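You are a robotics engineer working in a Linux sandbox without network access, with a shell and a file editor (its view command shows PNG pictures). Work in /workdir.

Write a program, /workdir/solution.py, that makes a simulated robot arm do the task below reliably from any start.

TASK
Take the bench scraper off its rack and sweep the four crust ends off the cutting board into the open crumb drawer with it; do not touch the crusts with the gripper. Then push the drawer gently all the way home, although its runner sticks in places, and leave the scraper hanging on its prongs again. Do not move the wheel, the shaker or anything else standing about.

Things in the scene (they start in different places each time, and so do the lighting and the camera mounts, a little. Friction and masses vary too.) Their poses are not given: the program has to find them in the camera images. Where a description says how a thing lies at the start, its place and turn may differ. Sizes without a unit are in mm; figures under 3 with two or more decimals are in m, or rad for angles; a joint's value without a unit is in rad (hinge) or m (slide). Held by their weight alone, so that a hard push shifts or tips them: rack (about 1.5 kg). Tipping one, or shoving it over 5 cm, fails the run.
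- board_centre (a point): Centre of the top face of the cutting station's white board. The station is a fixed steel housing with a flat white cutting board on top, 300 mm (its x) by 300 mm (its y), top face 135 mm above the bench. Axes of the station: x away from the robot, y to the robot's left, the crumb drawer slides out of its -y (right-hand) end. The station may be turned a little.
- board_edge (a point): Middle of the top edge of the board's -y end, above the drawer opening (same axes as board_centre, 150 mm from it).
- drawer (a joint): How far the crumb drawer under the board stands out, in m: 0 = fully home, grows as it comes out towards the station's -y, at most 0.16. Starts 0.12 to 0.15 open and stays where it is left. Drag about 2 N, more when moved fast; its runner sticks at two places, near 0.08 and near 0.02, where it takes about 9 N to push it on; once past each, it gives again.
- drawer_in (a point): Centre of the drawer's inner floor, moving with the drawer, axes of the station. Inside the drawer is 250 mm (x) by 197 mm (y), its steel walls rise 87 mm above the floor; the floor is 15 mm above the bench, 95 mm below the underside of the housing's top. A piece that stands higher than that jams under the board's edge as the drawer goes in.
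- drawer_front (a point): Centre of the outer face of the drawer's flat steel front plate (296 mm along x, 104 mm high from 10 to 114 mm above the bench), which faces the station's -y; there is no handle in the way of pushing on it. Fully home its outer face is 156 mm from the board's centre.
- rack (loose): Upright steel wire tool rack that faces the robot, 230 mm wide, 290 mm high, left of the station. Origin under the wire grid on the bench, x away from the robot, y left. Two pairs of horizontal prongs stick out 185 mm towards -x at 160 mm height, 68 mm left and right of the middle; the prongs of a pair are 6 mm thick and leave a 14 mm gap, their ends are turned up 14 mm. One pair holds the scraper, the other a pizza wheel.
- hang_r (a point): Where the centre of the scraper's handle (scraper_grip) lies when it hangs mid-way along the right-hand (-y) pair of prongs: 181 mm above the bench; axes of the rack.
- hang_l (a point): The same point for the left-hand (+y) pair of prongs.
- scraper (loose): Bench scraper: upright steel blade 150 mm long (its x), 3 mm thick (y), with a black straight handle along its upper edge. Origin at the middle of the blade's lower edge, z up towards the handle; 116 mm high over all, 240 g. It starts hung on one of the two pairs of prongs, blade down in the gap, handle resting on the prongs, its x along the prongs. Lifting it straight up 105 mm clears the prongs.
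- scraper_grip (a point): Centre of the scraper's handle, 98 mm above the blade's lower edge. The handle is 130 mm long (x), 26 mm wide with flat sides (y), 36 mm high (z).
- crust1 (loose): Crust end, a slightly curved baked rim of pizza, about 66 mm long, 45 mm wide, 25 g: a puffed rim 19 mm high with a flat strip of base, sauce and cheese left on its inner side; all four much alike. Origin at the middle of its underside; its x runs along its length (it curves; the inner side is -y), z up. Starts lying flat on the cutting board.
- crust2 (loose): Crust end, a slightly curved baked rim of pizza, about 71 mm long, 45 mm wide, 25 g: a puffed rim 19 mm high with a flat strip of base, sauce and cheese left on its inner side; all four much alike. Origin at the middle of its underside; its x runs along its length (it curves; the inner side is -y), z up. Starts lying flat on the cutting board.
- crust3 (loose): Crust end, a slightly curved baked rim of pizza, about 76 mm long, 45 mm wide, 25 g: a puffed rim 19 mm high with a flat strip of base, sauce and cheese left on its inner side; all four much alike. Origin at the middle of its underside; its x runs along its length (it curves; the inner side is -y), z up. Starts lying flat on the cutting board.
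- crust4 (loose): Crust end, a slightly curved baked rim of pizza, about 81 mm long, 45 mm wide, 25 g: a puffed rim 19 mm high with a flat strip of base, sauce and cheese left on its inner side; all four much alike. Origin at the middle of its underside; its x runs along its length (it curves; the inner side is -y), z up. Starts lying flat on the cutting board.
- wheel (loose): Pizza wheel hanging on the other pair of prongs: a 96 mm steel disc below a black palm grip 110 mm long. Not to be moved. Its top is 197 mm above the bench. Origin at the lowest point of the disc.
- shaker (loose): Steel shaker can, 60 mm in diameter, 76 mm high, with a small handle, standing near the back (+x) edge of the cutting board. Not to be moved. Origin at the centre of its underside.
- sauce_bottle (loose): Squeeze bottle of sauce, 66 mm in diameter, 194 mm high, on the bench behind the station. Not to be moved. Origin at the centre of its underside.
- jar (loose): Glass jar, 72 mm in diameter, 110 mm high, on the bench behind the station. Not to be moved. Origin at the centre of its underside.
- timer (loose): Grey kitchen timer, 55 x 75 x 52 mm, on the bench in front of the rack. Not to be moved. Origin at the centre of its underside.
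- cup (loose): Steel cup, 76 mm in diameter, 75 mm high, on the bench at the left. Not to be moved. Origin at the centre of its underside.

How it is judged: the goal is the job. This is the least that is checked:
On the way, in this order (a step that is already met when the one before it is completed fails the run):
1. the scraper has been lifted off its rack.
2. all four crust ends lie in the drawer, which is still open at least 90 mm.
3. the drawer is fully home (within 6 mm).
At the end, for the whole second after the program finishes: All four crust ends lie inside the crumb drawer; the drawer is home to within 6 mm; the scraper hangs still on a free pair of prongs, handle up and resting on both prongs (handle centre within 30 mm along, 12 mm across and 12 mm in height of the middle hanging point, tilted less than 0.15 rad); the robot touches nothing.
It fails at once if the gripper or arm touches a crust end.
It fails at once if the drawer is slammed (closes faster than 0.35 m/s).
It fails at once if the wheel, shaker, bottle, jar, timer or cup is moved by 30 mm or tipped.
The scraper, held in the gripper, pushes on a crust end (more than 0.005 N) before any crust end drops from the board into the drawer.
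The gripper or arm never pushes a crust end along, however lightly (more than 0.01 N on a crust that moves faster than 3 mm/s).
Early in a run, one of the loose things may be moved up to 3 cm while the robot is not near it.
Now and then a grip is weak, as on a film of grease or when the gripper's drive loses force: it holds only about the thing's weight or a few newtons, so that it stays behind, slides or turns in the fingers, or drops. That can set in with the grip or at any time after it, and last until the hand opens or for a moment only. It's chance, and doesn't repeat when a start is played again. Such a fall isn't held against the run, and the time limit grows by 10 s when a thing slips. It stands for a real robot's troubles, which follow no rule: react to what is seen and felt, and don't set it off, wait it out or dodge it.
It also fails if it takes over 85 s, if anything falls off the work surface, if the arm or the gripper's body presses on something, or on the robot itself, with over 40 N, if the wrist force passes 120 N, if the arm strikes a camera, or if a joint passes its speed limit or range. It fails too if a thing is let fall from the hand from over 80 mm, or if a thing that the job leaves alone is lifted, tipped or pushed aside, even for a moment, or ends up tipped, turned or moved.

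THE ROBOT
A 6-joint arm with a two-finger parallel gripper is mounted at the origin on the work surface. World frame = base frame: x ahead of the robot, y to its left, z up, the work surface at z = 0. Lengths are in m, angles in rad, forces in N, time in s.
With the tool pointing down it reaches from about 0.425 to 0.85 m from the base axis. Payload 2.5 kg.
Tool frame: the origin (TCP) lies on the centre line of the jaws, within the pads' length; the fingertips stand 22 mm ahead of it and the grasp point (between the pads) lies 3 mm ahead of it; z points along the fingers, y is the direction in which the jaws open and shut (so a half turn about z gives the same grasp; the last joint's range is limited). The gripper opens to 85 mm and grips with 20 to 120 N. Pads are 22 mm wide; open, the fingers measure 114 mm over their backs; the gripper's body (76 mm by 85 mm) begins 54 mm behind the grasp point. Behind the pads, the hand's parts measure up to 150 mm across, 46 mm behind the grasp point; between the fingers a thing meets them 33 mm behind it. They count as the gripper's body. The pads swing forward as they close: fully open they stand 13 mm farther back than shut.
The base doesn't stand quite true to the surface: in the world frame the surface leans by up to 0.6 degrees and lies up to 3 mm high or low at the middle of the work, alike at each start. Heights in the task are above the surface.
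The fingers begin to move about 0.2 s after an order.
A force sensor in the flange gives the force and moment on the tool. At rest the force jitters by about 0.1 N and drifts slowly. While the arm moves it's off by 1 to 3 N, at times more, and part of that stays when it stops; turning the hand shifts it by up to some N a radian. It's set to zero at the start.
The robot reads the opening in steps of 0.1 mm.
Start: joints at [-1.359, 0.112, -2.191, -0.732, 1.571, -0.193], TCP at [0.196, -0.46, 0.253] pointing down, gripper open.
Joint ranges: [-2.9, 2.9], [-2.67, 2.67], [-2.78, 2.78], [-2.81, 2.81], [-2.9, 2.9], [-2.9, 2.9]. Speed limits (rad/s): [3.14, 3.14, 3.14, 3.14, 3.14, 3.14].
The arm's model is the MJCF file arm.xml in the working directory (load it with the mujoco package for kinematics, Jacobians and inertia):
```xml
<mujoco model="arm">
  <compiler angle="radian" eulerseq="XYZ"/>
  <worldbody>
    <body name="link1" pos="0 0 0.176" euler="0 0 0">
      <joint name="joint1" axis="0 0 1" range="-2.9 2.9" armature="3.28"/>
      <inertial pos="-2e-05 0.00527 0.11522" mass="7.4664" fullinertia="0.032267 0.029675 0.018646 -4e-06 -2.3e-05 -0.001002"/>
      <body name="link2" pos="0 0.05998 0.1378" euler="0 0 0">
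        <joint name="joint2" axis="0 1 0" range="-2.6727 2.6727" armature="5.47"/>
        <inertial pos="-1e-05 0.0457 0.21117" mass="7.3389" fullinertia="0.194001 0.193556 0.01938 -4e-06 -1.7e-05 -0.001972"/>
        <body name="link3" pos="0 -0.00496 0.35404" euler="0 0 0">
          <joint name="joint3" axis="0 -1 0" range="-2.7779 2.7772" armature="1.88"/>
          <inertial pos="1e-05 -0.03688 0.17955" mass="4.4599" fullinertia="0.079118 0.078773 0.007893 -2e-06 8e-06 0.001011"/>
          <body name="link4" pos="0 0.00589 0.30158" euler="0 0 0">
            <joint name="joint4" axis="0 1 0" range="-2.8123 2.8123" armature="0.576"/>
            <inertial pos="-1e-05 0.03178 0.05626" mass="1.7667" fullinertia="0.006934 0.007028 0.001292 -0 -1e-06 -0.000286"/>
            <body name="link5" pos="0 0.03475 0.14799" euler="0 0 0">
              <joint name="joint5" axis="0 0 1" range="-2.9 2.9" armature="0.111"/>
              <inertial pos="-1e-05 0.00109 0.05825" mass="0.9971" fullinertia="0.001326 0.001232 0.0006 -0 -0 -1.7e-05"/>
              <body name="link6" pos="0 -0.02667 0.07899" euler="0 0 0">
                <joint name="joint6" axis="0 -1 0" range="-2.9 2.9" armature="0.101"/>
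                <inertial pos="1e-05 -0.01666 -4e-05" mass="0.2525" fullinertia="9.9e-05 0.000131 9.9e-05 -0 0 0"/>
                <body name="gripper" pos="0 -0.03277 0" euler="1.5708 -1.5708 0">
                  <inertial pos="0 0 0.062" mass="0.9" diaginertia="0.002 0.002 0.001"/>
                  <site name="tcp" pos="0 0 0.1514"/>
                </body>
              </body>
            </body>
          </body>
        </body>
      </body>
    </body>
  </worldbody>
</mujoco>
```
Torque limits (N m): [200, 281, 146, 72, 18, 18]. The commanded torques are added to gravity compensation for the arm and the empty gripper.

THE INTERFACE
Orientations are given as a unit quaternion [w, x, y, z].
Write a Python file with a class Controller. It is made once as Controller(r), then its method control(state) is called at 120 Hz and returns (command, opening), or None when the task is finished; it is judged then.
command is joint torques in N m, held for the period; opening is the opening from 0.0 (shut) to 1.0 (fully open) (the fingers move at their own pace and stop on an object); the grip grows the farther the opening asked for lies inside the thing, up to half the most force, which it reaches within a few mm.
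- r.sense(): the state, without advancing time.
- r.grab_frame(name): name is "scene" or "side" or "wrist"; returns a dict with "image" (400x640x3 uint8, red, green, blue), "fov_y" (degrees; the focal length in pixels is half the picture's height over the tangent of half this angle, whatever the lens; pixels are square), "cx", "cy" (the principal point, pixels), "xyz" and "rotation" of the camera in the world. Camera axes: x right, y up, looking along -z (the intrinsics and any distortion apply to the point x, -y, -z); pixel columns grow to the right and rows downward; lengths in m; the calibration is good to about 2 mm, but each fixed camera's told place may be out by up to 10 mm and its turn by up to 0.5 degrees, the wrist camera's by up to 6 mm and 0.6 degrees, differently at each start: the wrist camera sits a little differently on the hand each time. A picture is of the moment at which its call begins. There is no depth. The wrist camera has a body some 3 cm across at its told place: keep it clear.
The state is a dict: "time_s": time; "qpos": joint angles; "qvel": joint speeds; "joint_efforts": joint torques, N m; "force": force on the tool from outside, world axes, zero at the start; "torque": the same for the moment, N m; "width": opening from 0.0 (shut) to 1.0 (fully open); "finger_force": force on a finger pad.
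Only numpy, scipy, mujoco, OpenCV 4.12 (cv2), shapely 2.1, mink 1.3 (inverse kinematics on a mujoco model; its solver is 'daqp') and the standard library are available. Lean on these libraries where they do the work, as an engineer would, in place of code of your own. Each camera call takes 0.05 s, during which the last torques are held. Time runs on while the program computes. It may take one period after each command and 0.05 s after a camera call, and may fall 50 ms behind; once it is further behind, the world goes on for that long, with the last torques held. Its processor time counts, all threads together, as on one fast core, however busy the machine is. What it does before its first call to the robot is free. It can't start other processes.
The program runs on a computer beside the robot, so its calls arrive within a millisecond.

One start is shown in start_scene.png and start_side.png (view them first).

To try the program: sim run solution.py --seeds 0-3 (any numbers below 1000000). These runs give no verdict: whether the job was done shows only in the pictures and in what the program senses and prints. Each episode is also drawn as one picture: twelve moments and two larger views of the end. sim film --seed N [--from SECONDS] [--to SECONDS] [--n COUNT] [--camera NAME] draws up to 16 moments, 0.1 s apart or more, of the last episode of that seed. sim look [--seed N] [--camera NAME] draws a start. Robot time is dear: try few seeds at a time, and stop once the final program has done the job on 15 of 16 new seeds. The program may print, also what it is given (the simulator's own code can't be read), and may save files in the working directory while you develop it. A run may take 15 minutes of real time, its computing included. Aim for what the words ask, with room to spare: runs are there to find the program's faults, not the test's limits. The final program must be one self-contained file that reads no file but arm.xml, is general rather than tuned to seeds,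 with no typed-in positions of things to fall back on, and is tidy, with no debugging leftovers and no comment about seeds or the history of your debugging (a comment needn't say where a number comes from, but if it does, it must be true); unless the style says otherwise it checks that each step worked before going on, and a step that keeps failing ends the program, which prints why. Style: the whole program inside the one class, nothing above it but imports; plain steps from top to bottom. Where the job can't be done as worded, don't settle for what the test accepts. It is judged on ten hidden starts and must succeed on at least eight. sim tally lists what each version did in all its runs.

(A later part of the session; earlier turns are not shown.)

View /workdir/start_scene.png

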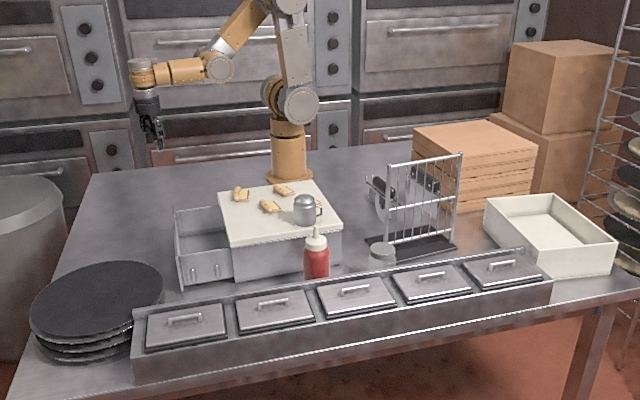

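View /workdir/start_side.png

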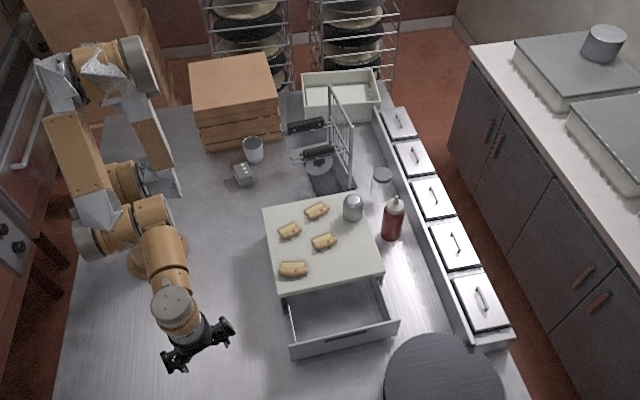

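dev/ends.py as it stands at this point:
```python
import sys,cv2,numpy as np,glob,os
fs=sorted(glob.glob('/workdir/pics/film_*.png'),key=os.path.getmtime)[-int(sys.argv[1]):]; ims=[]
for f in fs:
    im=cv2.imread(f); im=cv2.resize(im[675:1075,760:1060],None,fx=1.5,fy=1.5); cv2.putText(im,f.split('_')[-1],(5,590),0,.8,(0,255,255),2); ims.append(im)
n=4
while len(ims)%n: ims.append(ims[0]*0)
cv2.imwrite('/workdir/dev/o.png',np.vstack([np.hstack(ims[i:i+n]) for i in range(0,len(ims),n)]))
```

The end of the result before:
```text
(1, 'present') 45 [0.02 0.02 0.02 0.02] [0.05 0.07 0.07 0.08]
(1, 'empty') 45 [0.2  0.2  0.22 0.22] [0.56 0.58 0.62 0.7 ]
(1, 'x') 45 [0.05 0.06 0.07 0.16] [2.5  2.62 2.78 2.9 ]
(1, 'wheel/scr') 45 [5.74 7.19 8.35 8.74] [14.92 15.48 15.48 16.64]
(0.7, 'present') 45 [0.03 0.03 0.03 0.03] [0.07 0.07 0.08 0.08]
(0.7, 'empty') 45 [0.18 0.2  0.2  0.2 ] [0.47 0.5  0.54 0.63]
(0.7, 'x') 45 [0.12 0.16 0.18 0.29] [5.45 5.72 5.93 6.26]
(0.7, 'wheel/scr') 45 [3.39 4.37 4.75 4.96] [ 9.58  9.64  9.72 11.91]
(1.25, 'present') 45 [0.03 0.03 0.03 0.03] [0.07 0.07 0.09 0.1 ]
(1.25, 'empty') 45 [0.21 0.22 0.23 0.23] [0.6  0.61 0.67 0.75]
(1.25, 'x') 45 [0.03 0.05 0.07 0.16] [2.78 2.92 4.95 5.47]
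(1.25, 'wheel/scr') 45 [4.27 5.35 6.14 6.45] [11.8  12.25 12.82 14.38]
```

```bash
cd /workdir; md5sum solution.py; sim run solution.py --seeds 6000-6003 | grep -v "drawn\|printed"; python dev/ends.py 4
```

View /workdir/dev/o.png

```text
64f0325922f4cea336945cba7019959e  solution.py
seed 6000: ran (47.88 s, 0.63 s of it while the program computed)
  peaks (forces smoothed over 0.04 s; joint_speed as a share of its limit): {'wrist_N': 19.6, 'joint_speed': 0.51}
      3.9 s  station at [ 0.545 -0.075  0.13 ], shaker on it at [ 0.111 -0.028]
      7.4 s  rack at [ 0.668  0.248 -0.002], scraper on the left
     11.5 s  scraper in hand
     11.7 s  4 on the board; sweeping from [-0.05   0.156  0.   ] to [-0.03  -0.147  0.   ]
     22.1 s  board clear
     31.9 s  the scraper hangs [-0.7 -0.2] mm from the middle of its prongs
     45.3 s  drawer home, its stop felt -0.3 mm from where it was expected
     46.6 s  done
seed 6001: ran (47.78 s, 0.7 s of it while the program computed)
  peaks (forces smoothed over 0.04 s; joint_speed as a share of its limit): {'wrist_N': 19.13, 'joint_speed': 0.5}
      3.9 s  station at [ 0.516 -0.017  0.13 ], shaker on it at [ 0.111 -0.028]
      7.5 s  rack at [ 0.641  0.315 -0.002], scraper on the left
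     11.6 s  scraper in hand
     11.8 s  4 on the board; sweeping from [-0.03  0.13  0.  ] to [-0.03  -0.147  0.   ]
     21.9 s  board clear
     31.7 s  the scraper hangs [-0.1 -0.1] mm from the middle of its prongs
     45.2 s  drawer home, its stop felt -0.6 mm from where it was expected
     46.5 s  done
seed 6002: ran (47.21 s, 0.66 s of it while the program computed)
  peaks (forces smoothed over 0.04 s; joint_speed as a share of its limit): {'wrist_N': 20.05, 'joint_speed': 0.52}
      3.9 s  station at [ 0.536 -0.099  0.129], shaker on it at [ 0.111 -0.028]
      7.3 s  rack at [ 0.669  0.295 -0.005], scraper on the right
     11.4 s  scraper in hand
     11.6 s  4 on the board; sweeping from [-0.04   0.124  0.   ] to [-0.02  -0.147  0.   ]
     21.6 s  board clear
     31.4 s  the scraper hangs [2.3 0. ] mm from the middle of its prongs
     44.7 s  drawer home, its stop felt 0.6 mm from where it was expected
     45.9 s  done
seed 6003: ran (47.07 s, 0.71 s of it while the program computed)
  peaks (forces smoothed over 0.04 s; joint_speed as a share of its limit): {'wrist_N': 19.65, 'joint_speed': 0.52}
      3.9 s  station at [ 0.537 -0.1    0.13 ], shaker on it at [0.113 0.094]
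      7.4 s  rack at [ 0.684  0.24  -0.004], scraper on the right
     11.5 s  scraper in hand
     11.7 s  4 on the board; sweeping from [-0.045  0.13   0.   ] to [-0.045 -0.147  0.   ]
     21.7 s  board clear
     31.3 s  the scraper hangs [-3.3 -0.3] mm from the middle of its prongs
     44.5 s  drawer home, its stop felt 0.8 mm from where it was expected
     45.8 s  done
4 run
```

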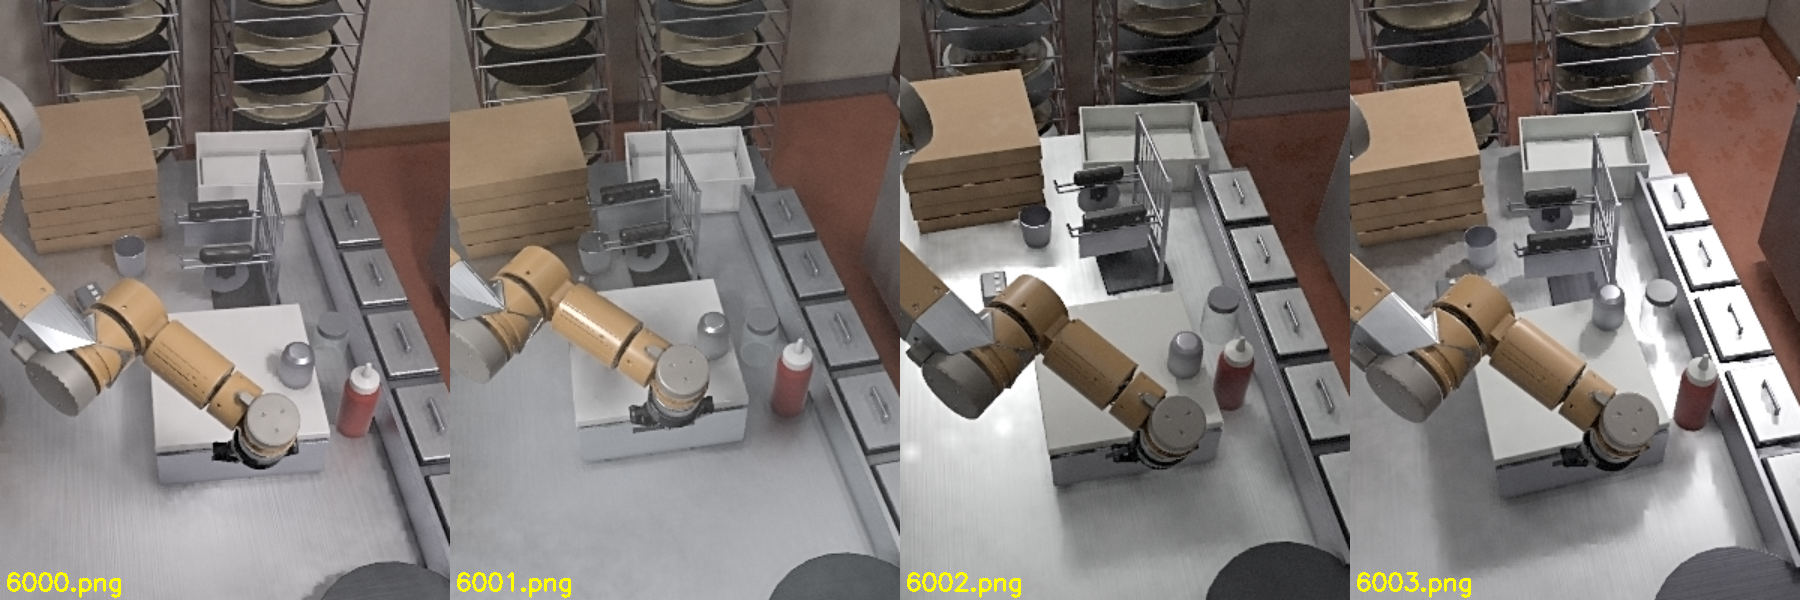

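```bash
cd /workdir; sim run solution.py --seeds 6004-6007 | grep -v "drawn\|printed"; python dev/ends.py 4
```

View /workdir/dev/o.png

```text
seed 6004: ran (47.22 s, 0.65 s of it while the program computed)
  peaks (forces smoothed over 0.04 s; joint_speed as a share of its limit): {'wrist_N': 19.93, 'joint_speed': 0.52}
      3.9 s  station at [ 0.53  -0.112  0.129], shaker on it at [0.115 0.062]
      7.3 s  rack at [ 0.666  0.251 -0.004], scraper on the right
     11.4 s  scraper in hand
     11.6 s  4 on the board; sweeping from [-0.03  0.14  0.  ] to [-0.03  -0.147  0.   ]
     21.7 s  board clear
     31.3 s  the scraper hangs [ 0.6 -0.5] mm from the middle of its prongs
     44.7 s  drawer home, its stop felt 0.1 mm from where it was expected
     45.9 s  done
seed 6005: ran (48.26 s, 1.09 s of it while the program computed)
  peaks (forces smoothed over 0.04 s; joint_speed as a share of its limit): {'wrist_N': 20.58, 'joint_speed': 0.52}
      3.9 s  station at [ 0.525 -0.075  0.13 ], shaker on it at [0.113 0.056]
      7.3 s  rack at [ 0.658  0.319 -0.005], scraper on the left
     11.4 s  scraper in hand
     11.7 s  4 on the board; sweeping from [-0.055  0.122  0.   ] to [-0.015 -0.147  0.   ]
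     22.1 s  board clear
     32.3 s  the scraper hangs [-3.2  0.1] mm from the middle of its prongs
     45.7 s  drawer home, its stop felt 0.3 mm from where it was expected
     47.0 s  done
seed 6006: ran (48.01 s, 0.74 s of it while the program computed)
  peaks (forces smoothed over 0.04 s; joint_speed as a share of its limit): {'wrist_N': 21.23, 'joint_speed': 0.51}
      3.9 s  station at [ 0.536 -0.02   0.13 ], shaker on it at [0.113 0.064]
      7.5 s  rack at [ 0.653  0.293 -0.002], scraper on the left
     11.6 s  scraper in hand
     11.8 s  4 on the board; sweeping from [-0.05   0.156  0.   ] to [-0.03  -0.147  0.   ]
     22.2 s  board clear
     32.0 s  the scraper hangs [-1.1 -0.1] mm from the middle of its prongs
     45.5 s  drawer home, its stop felt -0.1 mm from where it was expected
     46.7 s  done
seed 6007: ran (47.32 s, 0.66 s of it while the program computed)
  peaks (forces smoothed over 0.04 s; joint_speed as a share of its limit): {'wrist_N': 19.63, 'joint_speed': 0.51}
      4.0 s  station at [ 0.539 -0.06   0.13 ], shaker on it at [0.111 0.064]
      7.4 s  rack at [ 0.655  0.298 -0.003], scraper on the right
     11.5 s  scraper in hand
     11.6 s  4 on the board; sweeping from [-0.045  0.14   0.   ] to [-0.025 -0.147  0.   ]
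     21.8 s  board clear
     31.4 s  the scraper hangs [ 0.6 -0.3] mm from the middle of its prongs
     44.8 s  drawer home, its stop felt -0.5 mm from where it was expected
     46.0 s  done
4 run
```

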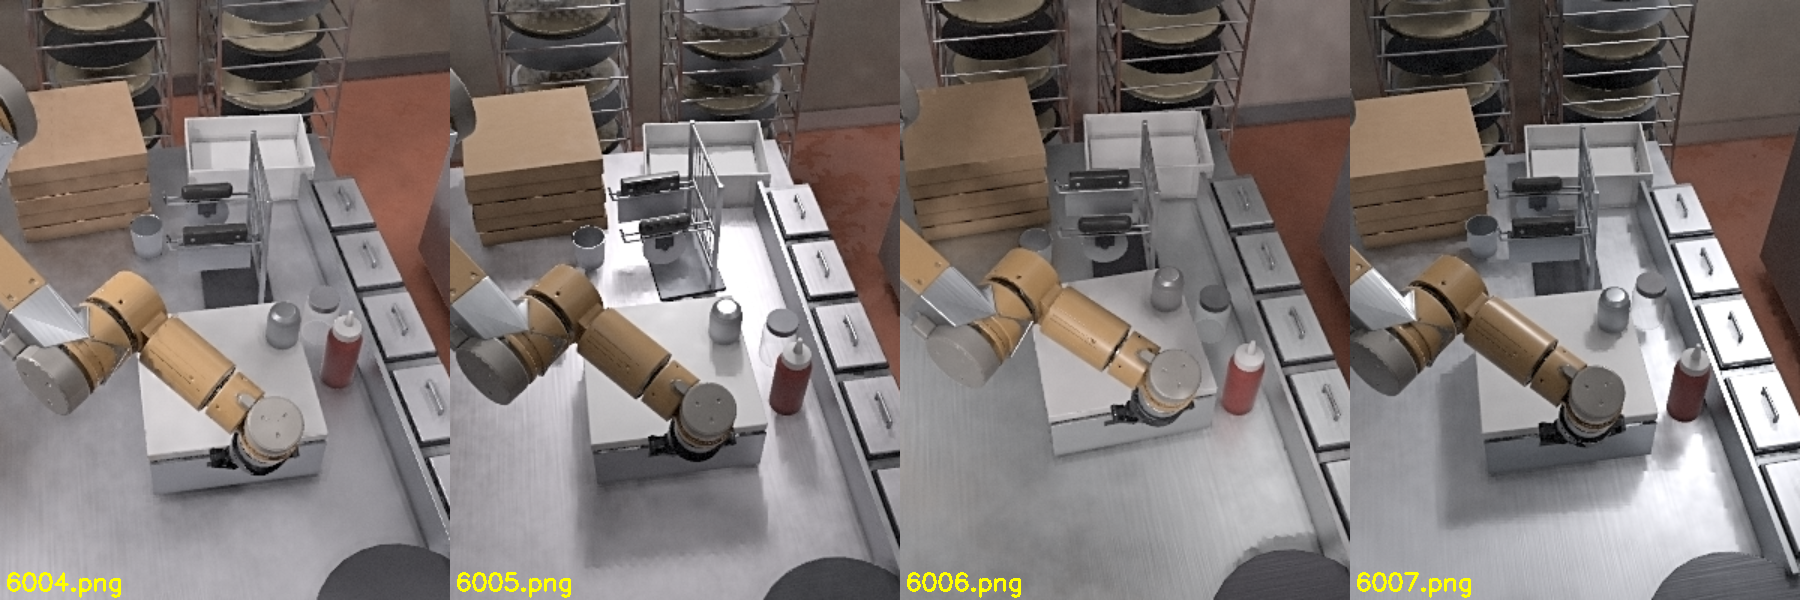

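```bash
cd /workdir; sim run solution.py --seeds 6008-6011 | grep -v "drawn\|printed"; python dev/ends.py 4
```

View /workdir/dev/o.png

```text
seed 6008: ran (55.3 s, 0.68 s of it while the program computed)
  peaks (forces smoothed over 0.04 s; joint_speed as a share of its limit): {'wrist_N': 19.57, 'joint_speed': 0.53}
      3.8 s  station at [ 0.548 -0.127  0.13 ], shaker on it at [0.111 0.034]
      7.3 s  rack at [ 0.678  0.251 -0.004], scraper on the left
     11.4 s  scraper in hand
     11.6 s  4 on the board; sweeping from [-0.08   0.132  0.   ] to [-0.02  -0.147  0.   ]
     21.9 s  1 on the board; sweeping from [0.005 0.088 0.   ] to [-0.055 -0.147  0.   ]
     29.4 s  board clear
     39.3 s  the scraper hangs [0.3 0.1] mm from the middle of its prongs
     52.8 s  drawer home, its stop felt 0.5 mm from where it was expected
     54.0 s  done
seed 6009: ran (48.06 s, 0.63 s of it while the program computed)
  peaks (forces smoothed over 0.04 s; joint_speed as a share of its limit): {'wrist_N': 21.68, 'joint_speed': 0.53}
      3.8 s  station at [ 0.521 -0.112  0.129], shaker on it at [0.109 0.022]
      7.3 s  rack at [ 0.668  0.287 -0.002], scraper on the left
     11.4 s  scraper in hand
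     11.6 s  4 on the board; sweeping from [-0.05   0.152  0.   ] to [-0.03  -0.147  0.   ]
     22.0 s  board clear
     31.9 s  the scraper hangs [ 0.6 -0.3] mm from the middle of its prongs
     45.5 s  drawer home, its stop felt -1.0 mm from where it was expected
     46.8 s  done
seed 6010: ran (47.93 s, 0.63 s of it while the program computed)
  peaks (forces smoothed over 0.04 s; joint_speed as a share of its limit): {'wrist_N': 20.42, 'joint_speed': 0.51}
      3.9 s  station at [ 0.548 -0.073  0.129], shaker on it at [ 0.113 -0.008]
      7.3 s  rack at [ 0.675  0.281 -0.002], scraper on the left
     11.4 s  scraper in hand
     11.6 s  4 on the board; sweeping from [-0.05   0.154  0.   ] to [-0.03  -0.147  0.   ]
     22.0 s  board clear
     31.9 s  the scraper hangs [-0.5 -0.1] mm from the middle of its prongs
     45.4 s  drawer home, its stop felt -0.4 mm from where it was expected
     46.6 s  done
seed 6011: ran (47.97 s, 0.68 s of it while the program computed)
  peaks (forces smoothed over 0.04 s; joint_speed as a share of its limit): {'wrist_N': 21.28, 'joint_speed': 0.51}
      3.9 s  station at [ 0.539 -0.111  0.13 ], shaker on it at [ 0.115 -0.024]
      7.4 s  rack at [ 0.659  0.266 -0.002], scraper on the left
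     11.5 s  scraper in hand
     11.7 s  4 on the board; sweeping from [-0.05   0.148  0.   ] to [-0.03  -0.147  0.   ]
     22.1 s  board clear
     31.9 s  the scraper hangs [ 2.9 -0.2] mm from the middle of its prongs
     45.4 s  drawer home, its stop felt 0.2 mm from where it was expected
     46.7 s  done
4 run
```

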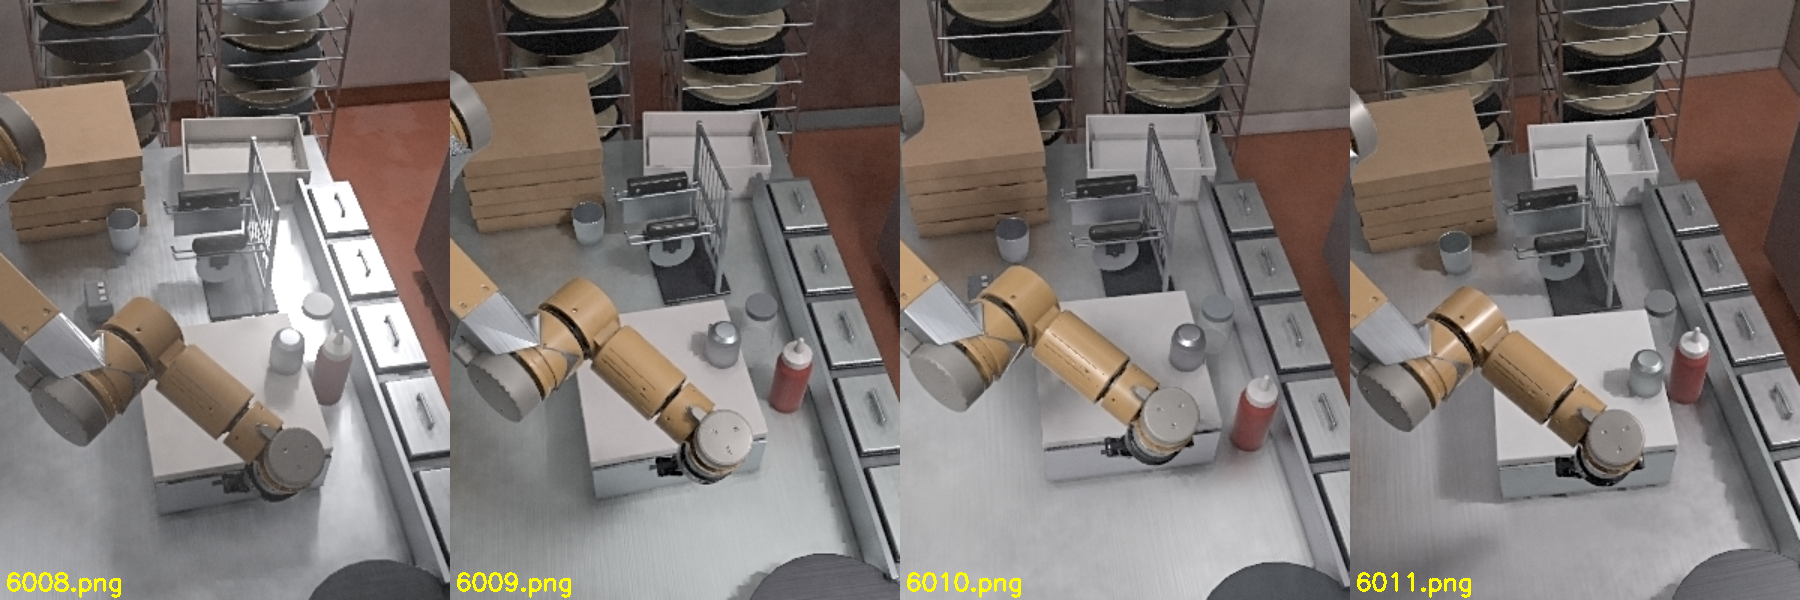

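```bash
cd /workdir; sim run solution.py --seeds 6012-6015 | grep -v "drawn\|printed"; python dev/ends.py 4
```

View /workdir/dev/o.png

```text
seed 6012: ran (47.63 s, 0.78 s of it while the program computed)
  peaks (forces smoothed over 0.04 s; joint_speed as a share of its limit): {'wrist_N': 20.09, 'joint_speed': 0.51}
      3.9 s  station at [ 0.513 -0.057  0.128], shaker on it at [0.113 0.084]
      7.3 s  rack at [ 0.636  0.32  -0.002], scraper on the right
     11.5 s  scraper in hand
     11.6 s  4 on the board; sweeping from [-0.045  0.148  0.   ] to [-0.025 -0.147  0.   ]
     21.8 s  board clear
     31.6 s  the scraper hangs [-0.3 -0.4] mm from the middle of its prongs
     45.1 s  drawer home, its stop felt -1.0 mm from where it was expected
     46.3 s  done
seed 6013: ran (47.73 s, 0.69 s of it while the program computed)
  peaks (forces smoothed over 0.04 s; joint_speed as a share of its limit): {'wrist_N': 20.7, 'joint_speed': 0.52}
      3.8 s  station at [ 0.525 -0.118  0.129], shaker on it at [0.117 0.01 ]
      7.4 s  rack at [ 0.647  0.224 -0.003], scraper on the left
     11.5 s  scraper in hand
     11.7 s  4 on the board; sweeping from [-0.045  0.136  0.   ] to [-0.025 -0.147  0.   ]
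     21.9 s  board clear
     31.7 s  the scraper hangs [ 0.2 -0. ] mm from the middle of its prongs
     45.2 s  drawer home, its stop felt -0.2 mm from where it was expected
     46.4 s  done
seed 6014: ran (47.93 s, 0.85 s of it while the program computed)
  peaks (forces smoothed over 0.04 s; joint_speed as a share of its limit): {'wrist_N': 20.18, 'joint_speed': 0.51}
      3.9 s  station at [ 0.525 -0.089  0.129], shaker on it at [0.111 0.062]
      7.5 s  rack at [ 0.649  0.235 -0.002], scraper on the left
     11.6 s  scraper in hand
     11.7 s  4 on the board; sweeping from [-0.045  0.13   0.   ] to [-0.025 -0.147  0.   ]
     21.9 s  board clear
     31.8 s  the scraper hangs [ 3.9 -0. ] mm from the middle of its prongs
     45.4 s  drawer home, its stop felt -1.2 mm from where it was expected
     46.6 s  done
seed 6015: ran (47.78 s, 0.68 s of it while the program computed)
  peaks (forces smoothed over 0.04 s; joint_speed as a share of its limit): {'wrist_N': 20.81, 'joint_speed': 0.51}
      3.9 s  station at [ 0.557 -0.092  0.13 ], shaker on it at [0.113 0.096]
      7.5 s  rack at [ 0.674  0.24  -0.005], scraper on the left
     11.6 s  scraper in hand
     11.7 s  4 on the board; sweeping from [-0.035  0.134  0.   ] to [-0.035 -0.147  0.   ]
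     22.0 s  board clear
     31.8 s  the scraper hangs [0.3 0. ] mm from the middle of its prongs
     45.2 s  drawer home, its stop felt 0.1 mm from where it was expected
     46.5 s  done
4 run
```

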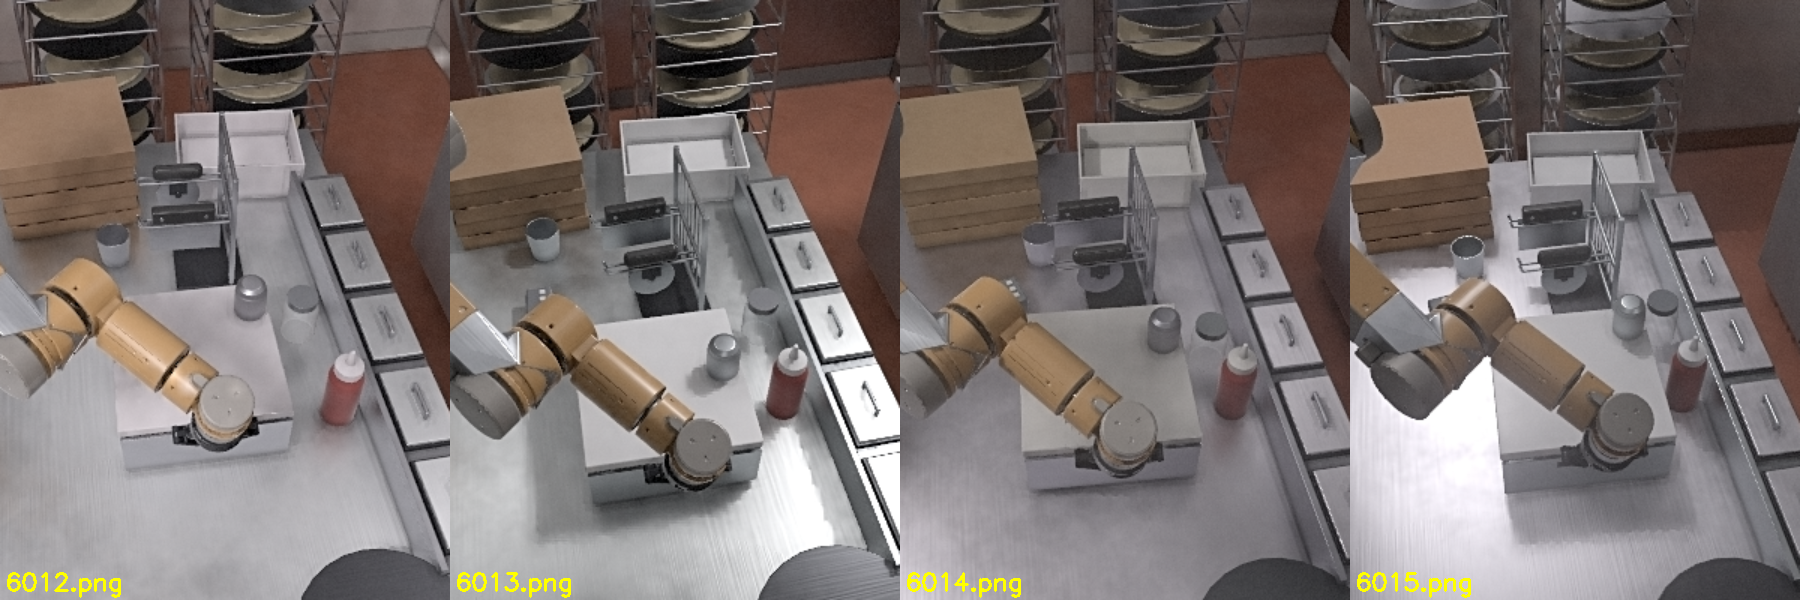

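```bash
cd /workdir; sim film --seed 6000 --from 31 --to 31.1 --n 1 --camera side; sim tally | tail -12; md5sum solution.py; grep -n "seed\|debug\|TODO" solution.py; head -12 solution.py
```

```text
picture: /workdir/pics/part_4_6000.png
version 11, dev/inj.py: 2 runs, on seeds 5,8; peak wrist force 23 N, highest fall 114 mm, largest shift of a thing to be left alone 0 mm
version 12, solution.py: 8 runs, on seeds 1000-1007; peak wrist force 21 N, highest fall 84 mm, largest shift of a thing to be left alone 3 mm
version 13, dev/run.py: 4 runs, on seeds 1001-1002,1005,1007; peak wrist force 69 N, highest fall 79 mm, largest shift of a thing to be left alone 3 mm
version 14, dev/run.py: 3 runs, on seeds 1002,1007,2000; peak wrist force 20 N, highest fall 75 mm, largest shift of a thing to be left alone 0 mm
version 15, solution.py: 4 runs, on seeds 2000-2003; peak wrist force 22 N, highest fall 73 mm, largest shift of a thing to be left alone 0 mm
version 16, dev/run.py: 6 runs, on seeds 3000-3005; peak wrist force 2 N, highest fall 0 mm, largest shift of a thing to be left alone 0 mm
version 17, dev/run.py: 8 runs, on seeds 3006-3013; peak wrist force 2 N, highest fall 0 mm, largest shift of a thing to be left alone 0 mm
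version 18, solution.py: 4 runs, on seeds 4000-4003; peak wrist force 21 N, highest fall 85 mm, largest shift of a thing to be left alone 0 mm
version 19, dev/run.py: 1 runs, on seeds 4002; peak wrist force 1 N, highest fall 0 mm, largest shift of a thing to be left alone 0 mm
version 20, solution.py: 8 runs, on seeds 5000-5007; peak wrist force 20 N, highest fall 82 mm, largest shift of a thing to be left alone 0 mm
version 21, dev/run.py: 1 runs, on seeds 5004; peak wrist force 7 N, highest fall 71 mm, largest shift of a thing to be left alone 0 mm
version 22, solution.py as it stands: 16 runs, on seeds 6000-6015; peak wrist force 22 N, highest fall 84 mm, largest shift of a thing to be left alone 0 mm
64f0325922f4cea336945cba7019959e  solution.py
import itertools

import cv2
import mink
import mujoco
import numpy as np
import shapely
from scipy.cluster.vq import kmeans2
from scipy.optimize import least_squares
from scipy.spatial.transform import Rotation
```

```bash
cd /workdir; sim tally | head -14; F=""; for s in $(seq 6000 6015); do t=31; [ $s = 6008 ] && t=38.5; F="$F $(sim film --seed $s --from $t --to $(python -c "print($t+.1)") --n 1 --camera side | awk '{print $2}')"; done; python - $F <<'E'
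import sys,cv2,numpy as np
ims=[cv2.imread(f) for f in sys.argv[1:]]; print(ims[0].shape)
out=[]
for i,im in enumerate(ims):
    im=im[:, :] ; h,w=im.shape[:2]; im=cv2.resize(im[int(h*.35):int(h*.92),int(w*.36):int(w*.72)],(460,440),interpolation=cv2.INTER_CUBIC); cv2.putText(im,str(6000+i),(5,25),0,.8,(0,255,255),2); out.append(im)
cv2.imwrite('dev/o.png',np.vstack([np.hstack(out[i:i+4]) for i in range(0,16,4)]))
E
```

View /workdir/dev/o.png

```text
versions 1-10: 34 runs
version 11, dev/inj.py: 2 runs, on seeds 5,8; peak wrist force 23 N, highest fall 114 mm, largest shift of a thing to be left alone 0 mm
version 12, solution.py: 8 runs, on seeds 1000-1007; peak wrist force 21 N, highest fall 84 mm, largest shift of a thing to be left alone 3 mm
version 13, dev/run.py: 4 runs, on seeds 1001-1002,1005,1007; peak wrist force 69 N, highest fall 79 mm, largest shift of a thing to be left alone 3 mm
version 14, dev/run.py: 3 runs, on seeds 1002,1007,2000; peak wrist force 20 N, highest fall 75 mm, largest shift of a thing to be left alone 0 mm
version 15, solution.py: 4 runs, on seeds 2000-2003; peak wrist force 22 N, highest fall 73 mm, largest shift of a thing to be left alone 0 mm
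version 16, dev/run.py: 6 runs, on seeds 3000-3005; peak wrist force 2 N, highest fall 0 mm, largest shift of a thing to be left alone 0 mm
version 17, dev/run.py: 8 runs, on seeds 3006-3013; peak wrist force 2 N, highest fall 0 mm, largest shift of a thing to be left alone 0 mm
version 18, solution.py: 4 runs, on seeds 4000-4003; peak wrist force 21 N, highest fall 85 mm, largest shift of a thing to be left alone 0 mm
version 19, dev/run.py: 1 runs, on seeds 4002; peak wrist force 1 N, highest fall 0 mm, largest shift of a thing to be left alone 0 mm
version 20, solution.py: 8 runs, on seeds 5000-5007; peak wrist force 20 N, highest fall 82 mm, largest shift of a thing to be left alone 0 mm
version 21, dev/run.py: 1 runs, on seeds 5004; peak wrist force 7 N, highest fall 71 mm, largest shift of a thing to be left alone 0 mm
version 22, solution.py as it stands: 16 runs, on seeds 6000-6015; peak wrist force 22 N, highest fall 84 mm, largest shift of a thing to be left alone 0 mm
(450, 1200, 3)
```

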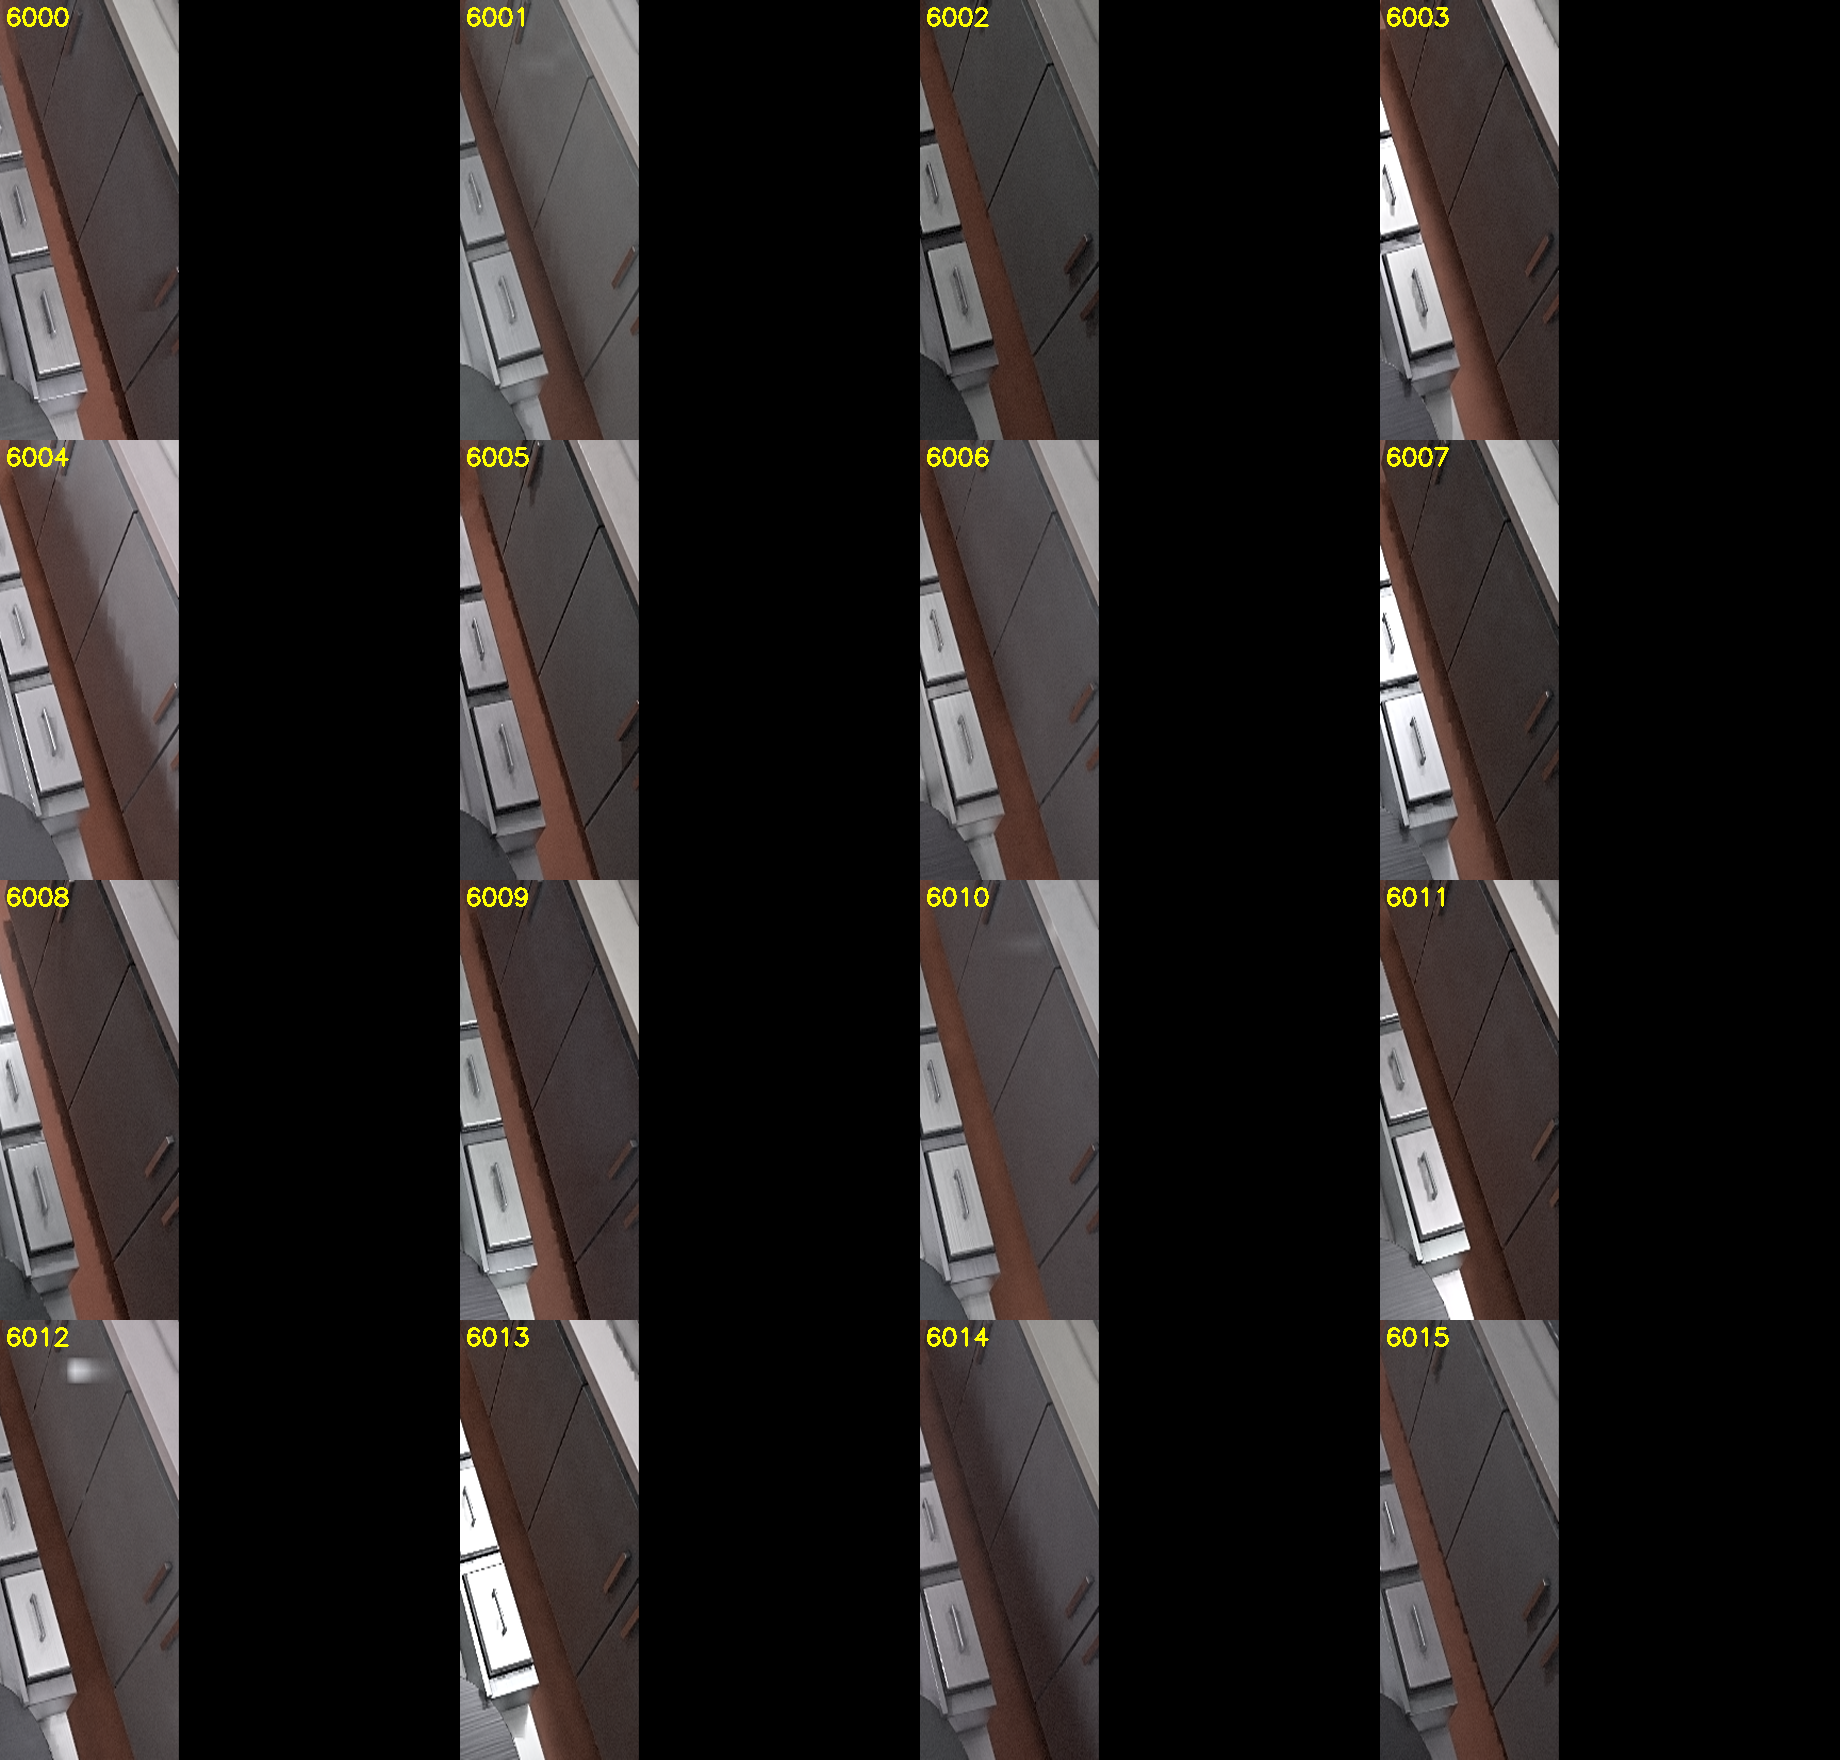

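```bash
cd /workdir; python - <<'E'
import cv2,numpy as np,glob,os
out=[]
for s in range(6000,6016):
    im=cv2.imread(max(glob.glob(f'pics/part_*_{s}.png'),key=os.path.getmtime))
    im=cv2.resize(im[165:420,205:460],(460,460),interpolation=cv2.INTER_CUBIC); cv2.putText(im,str(s),(5,25),0,.8,(0,255,255),2); out.append(im)
cv2.imwrite('dev/o.png',np.vstack([np.hstack(out[i:i+4]) for i in range(0,16,4)]))
E
```

View /workdir/dev/o.png

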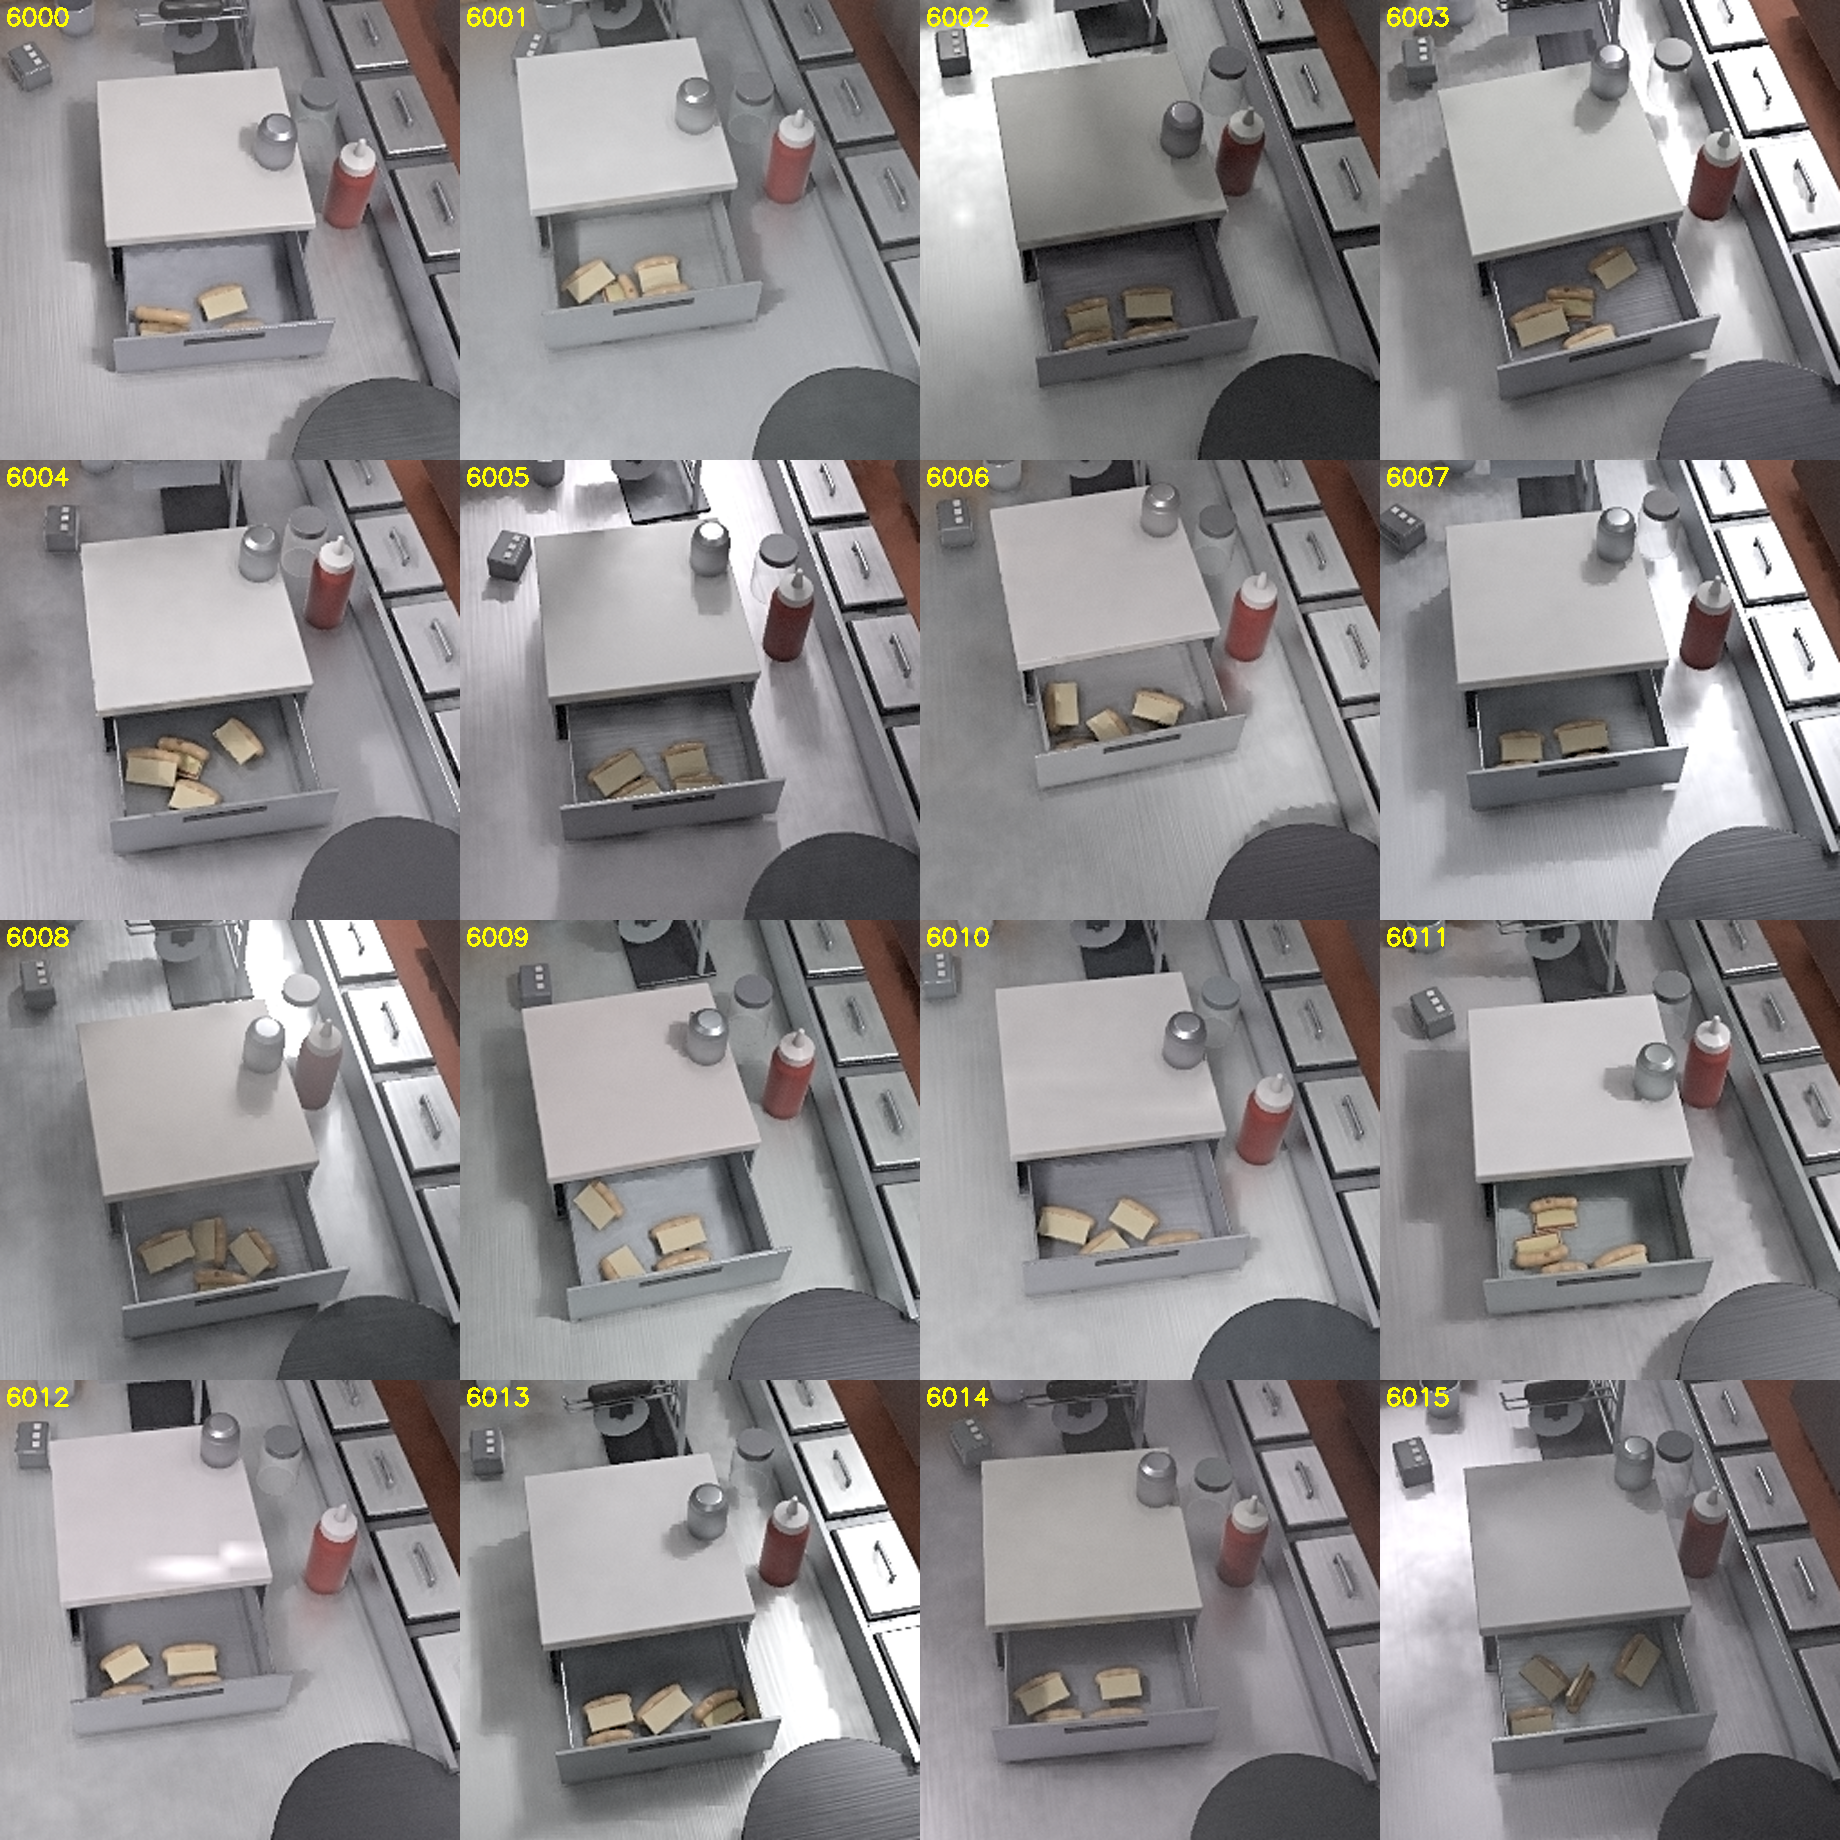

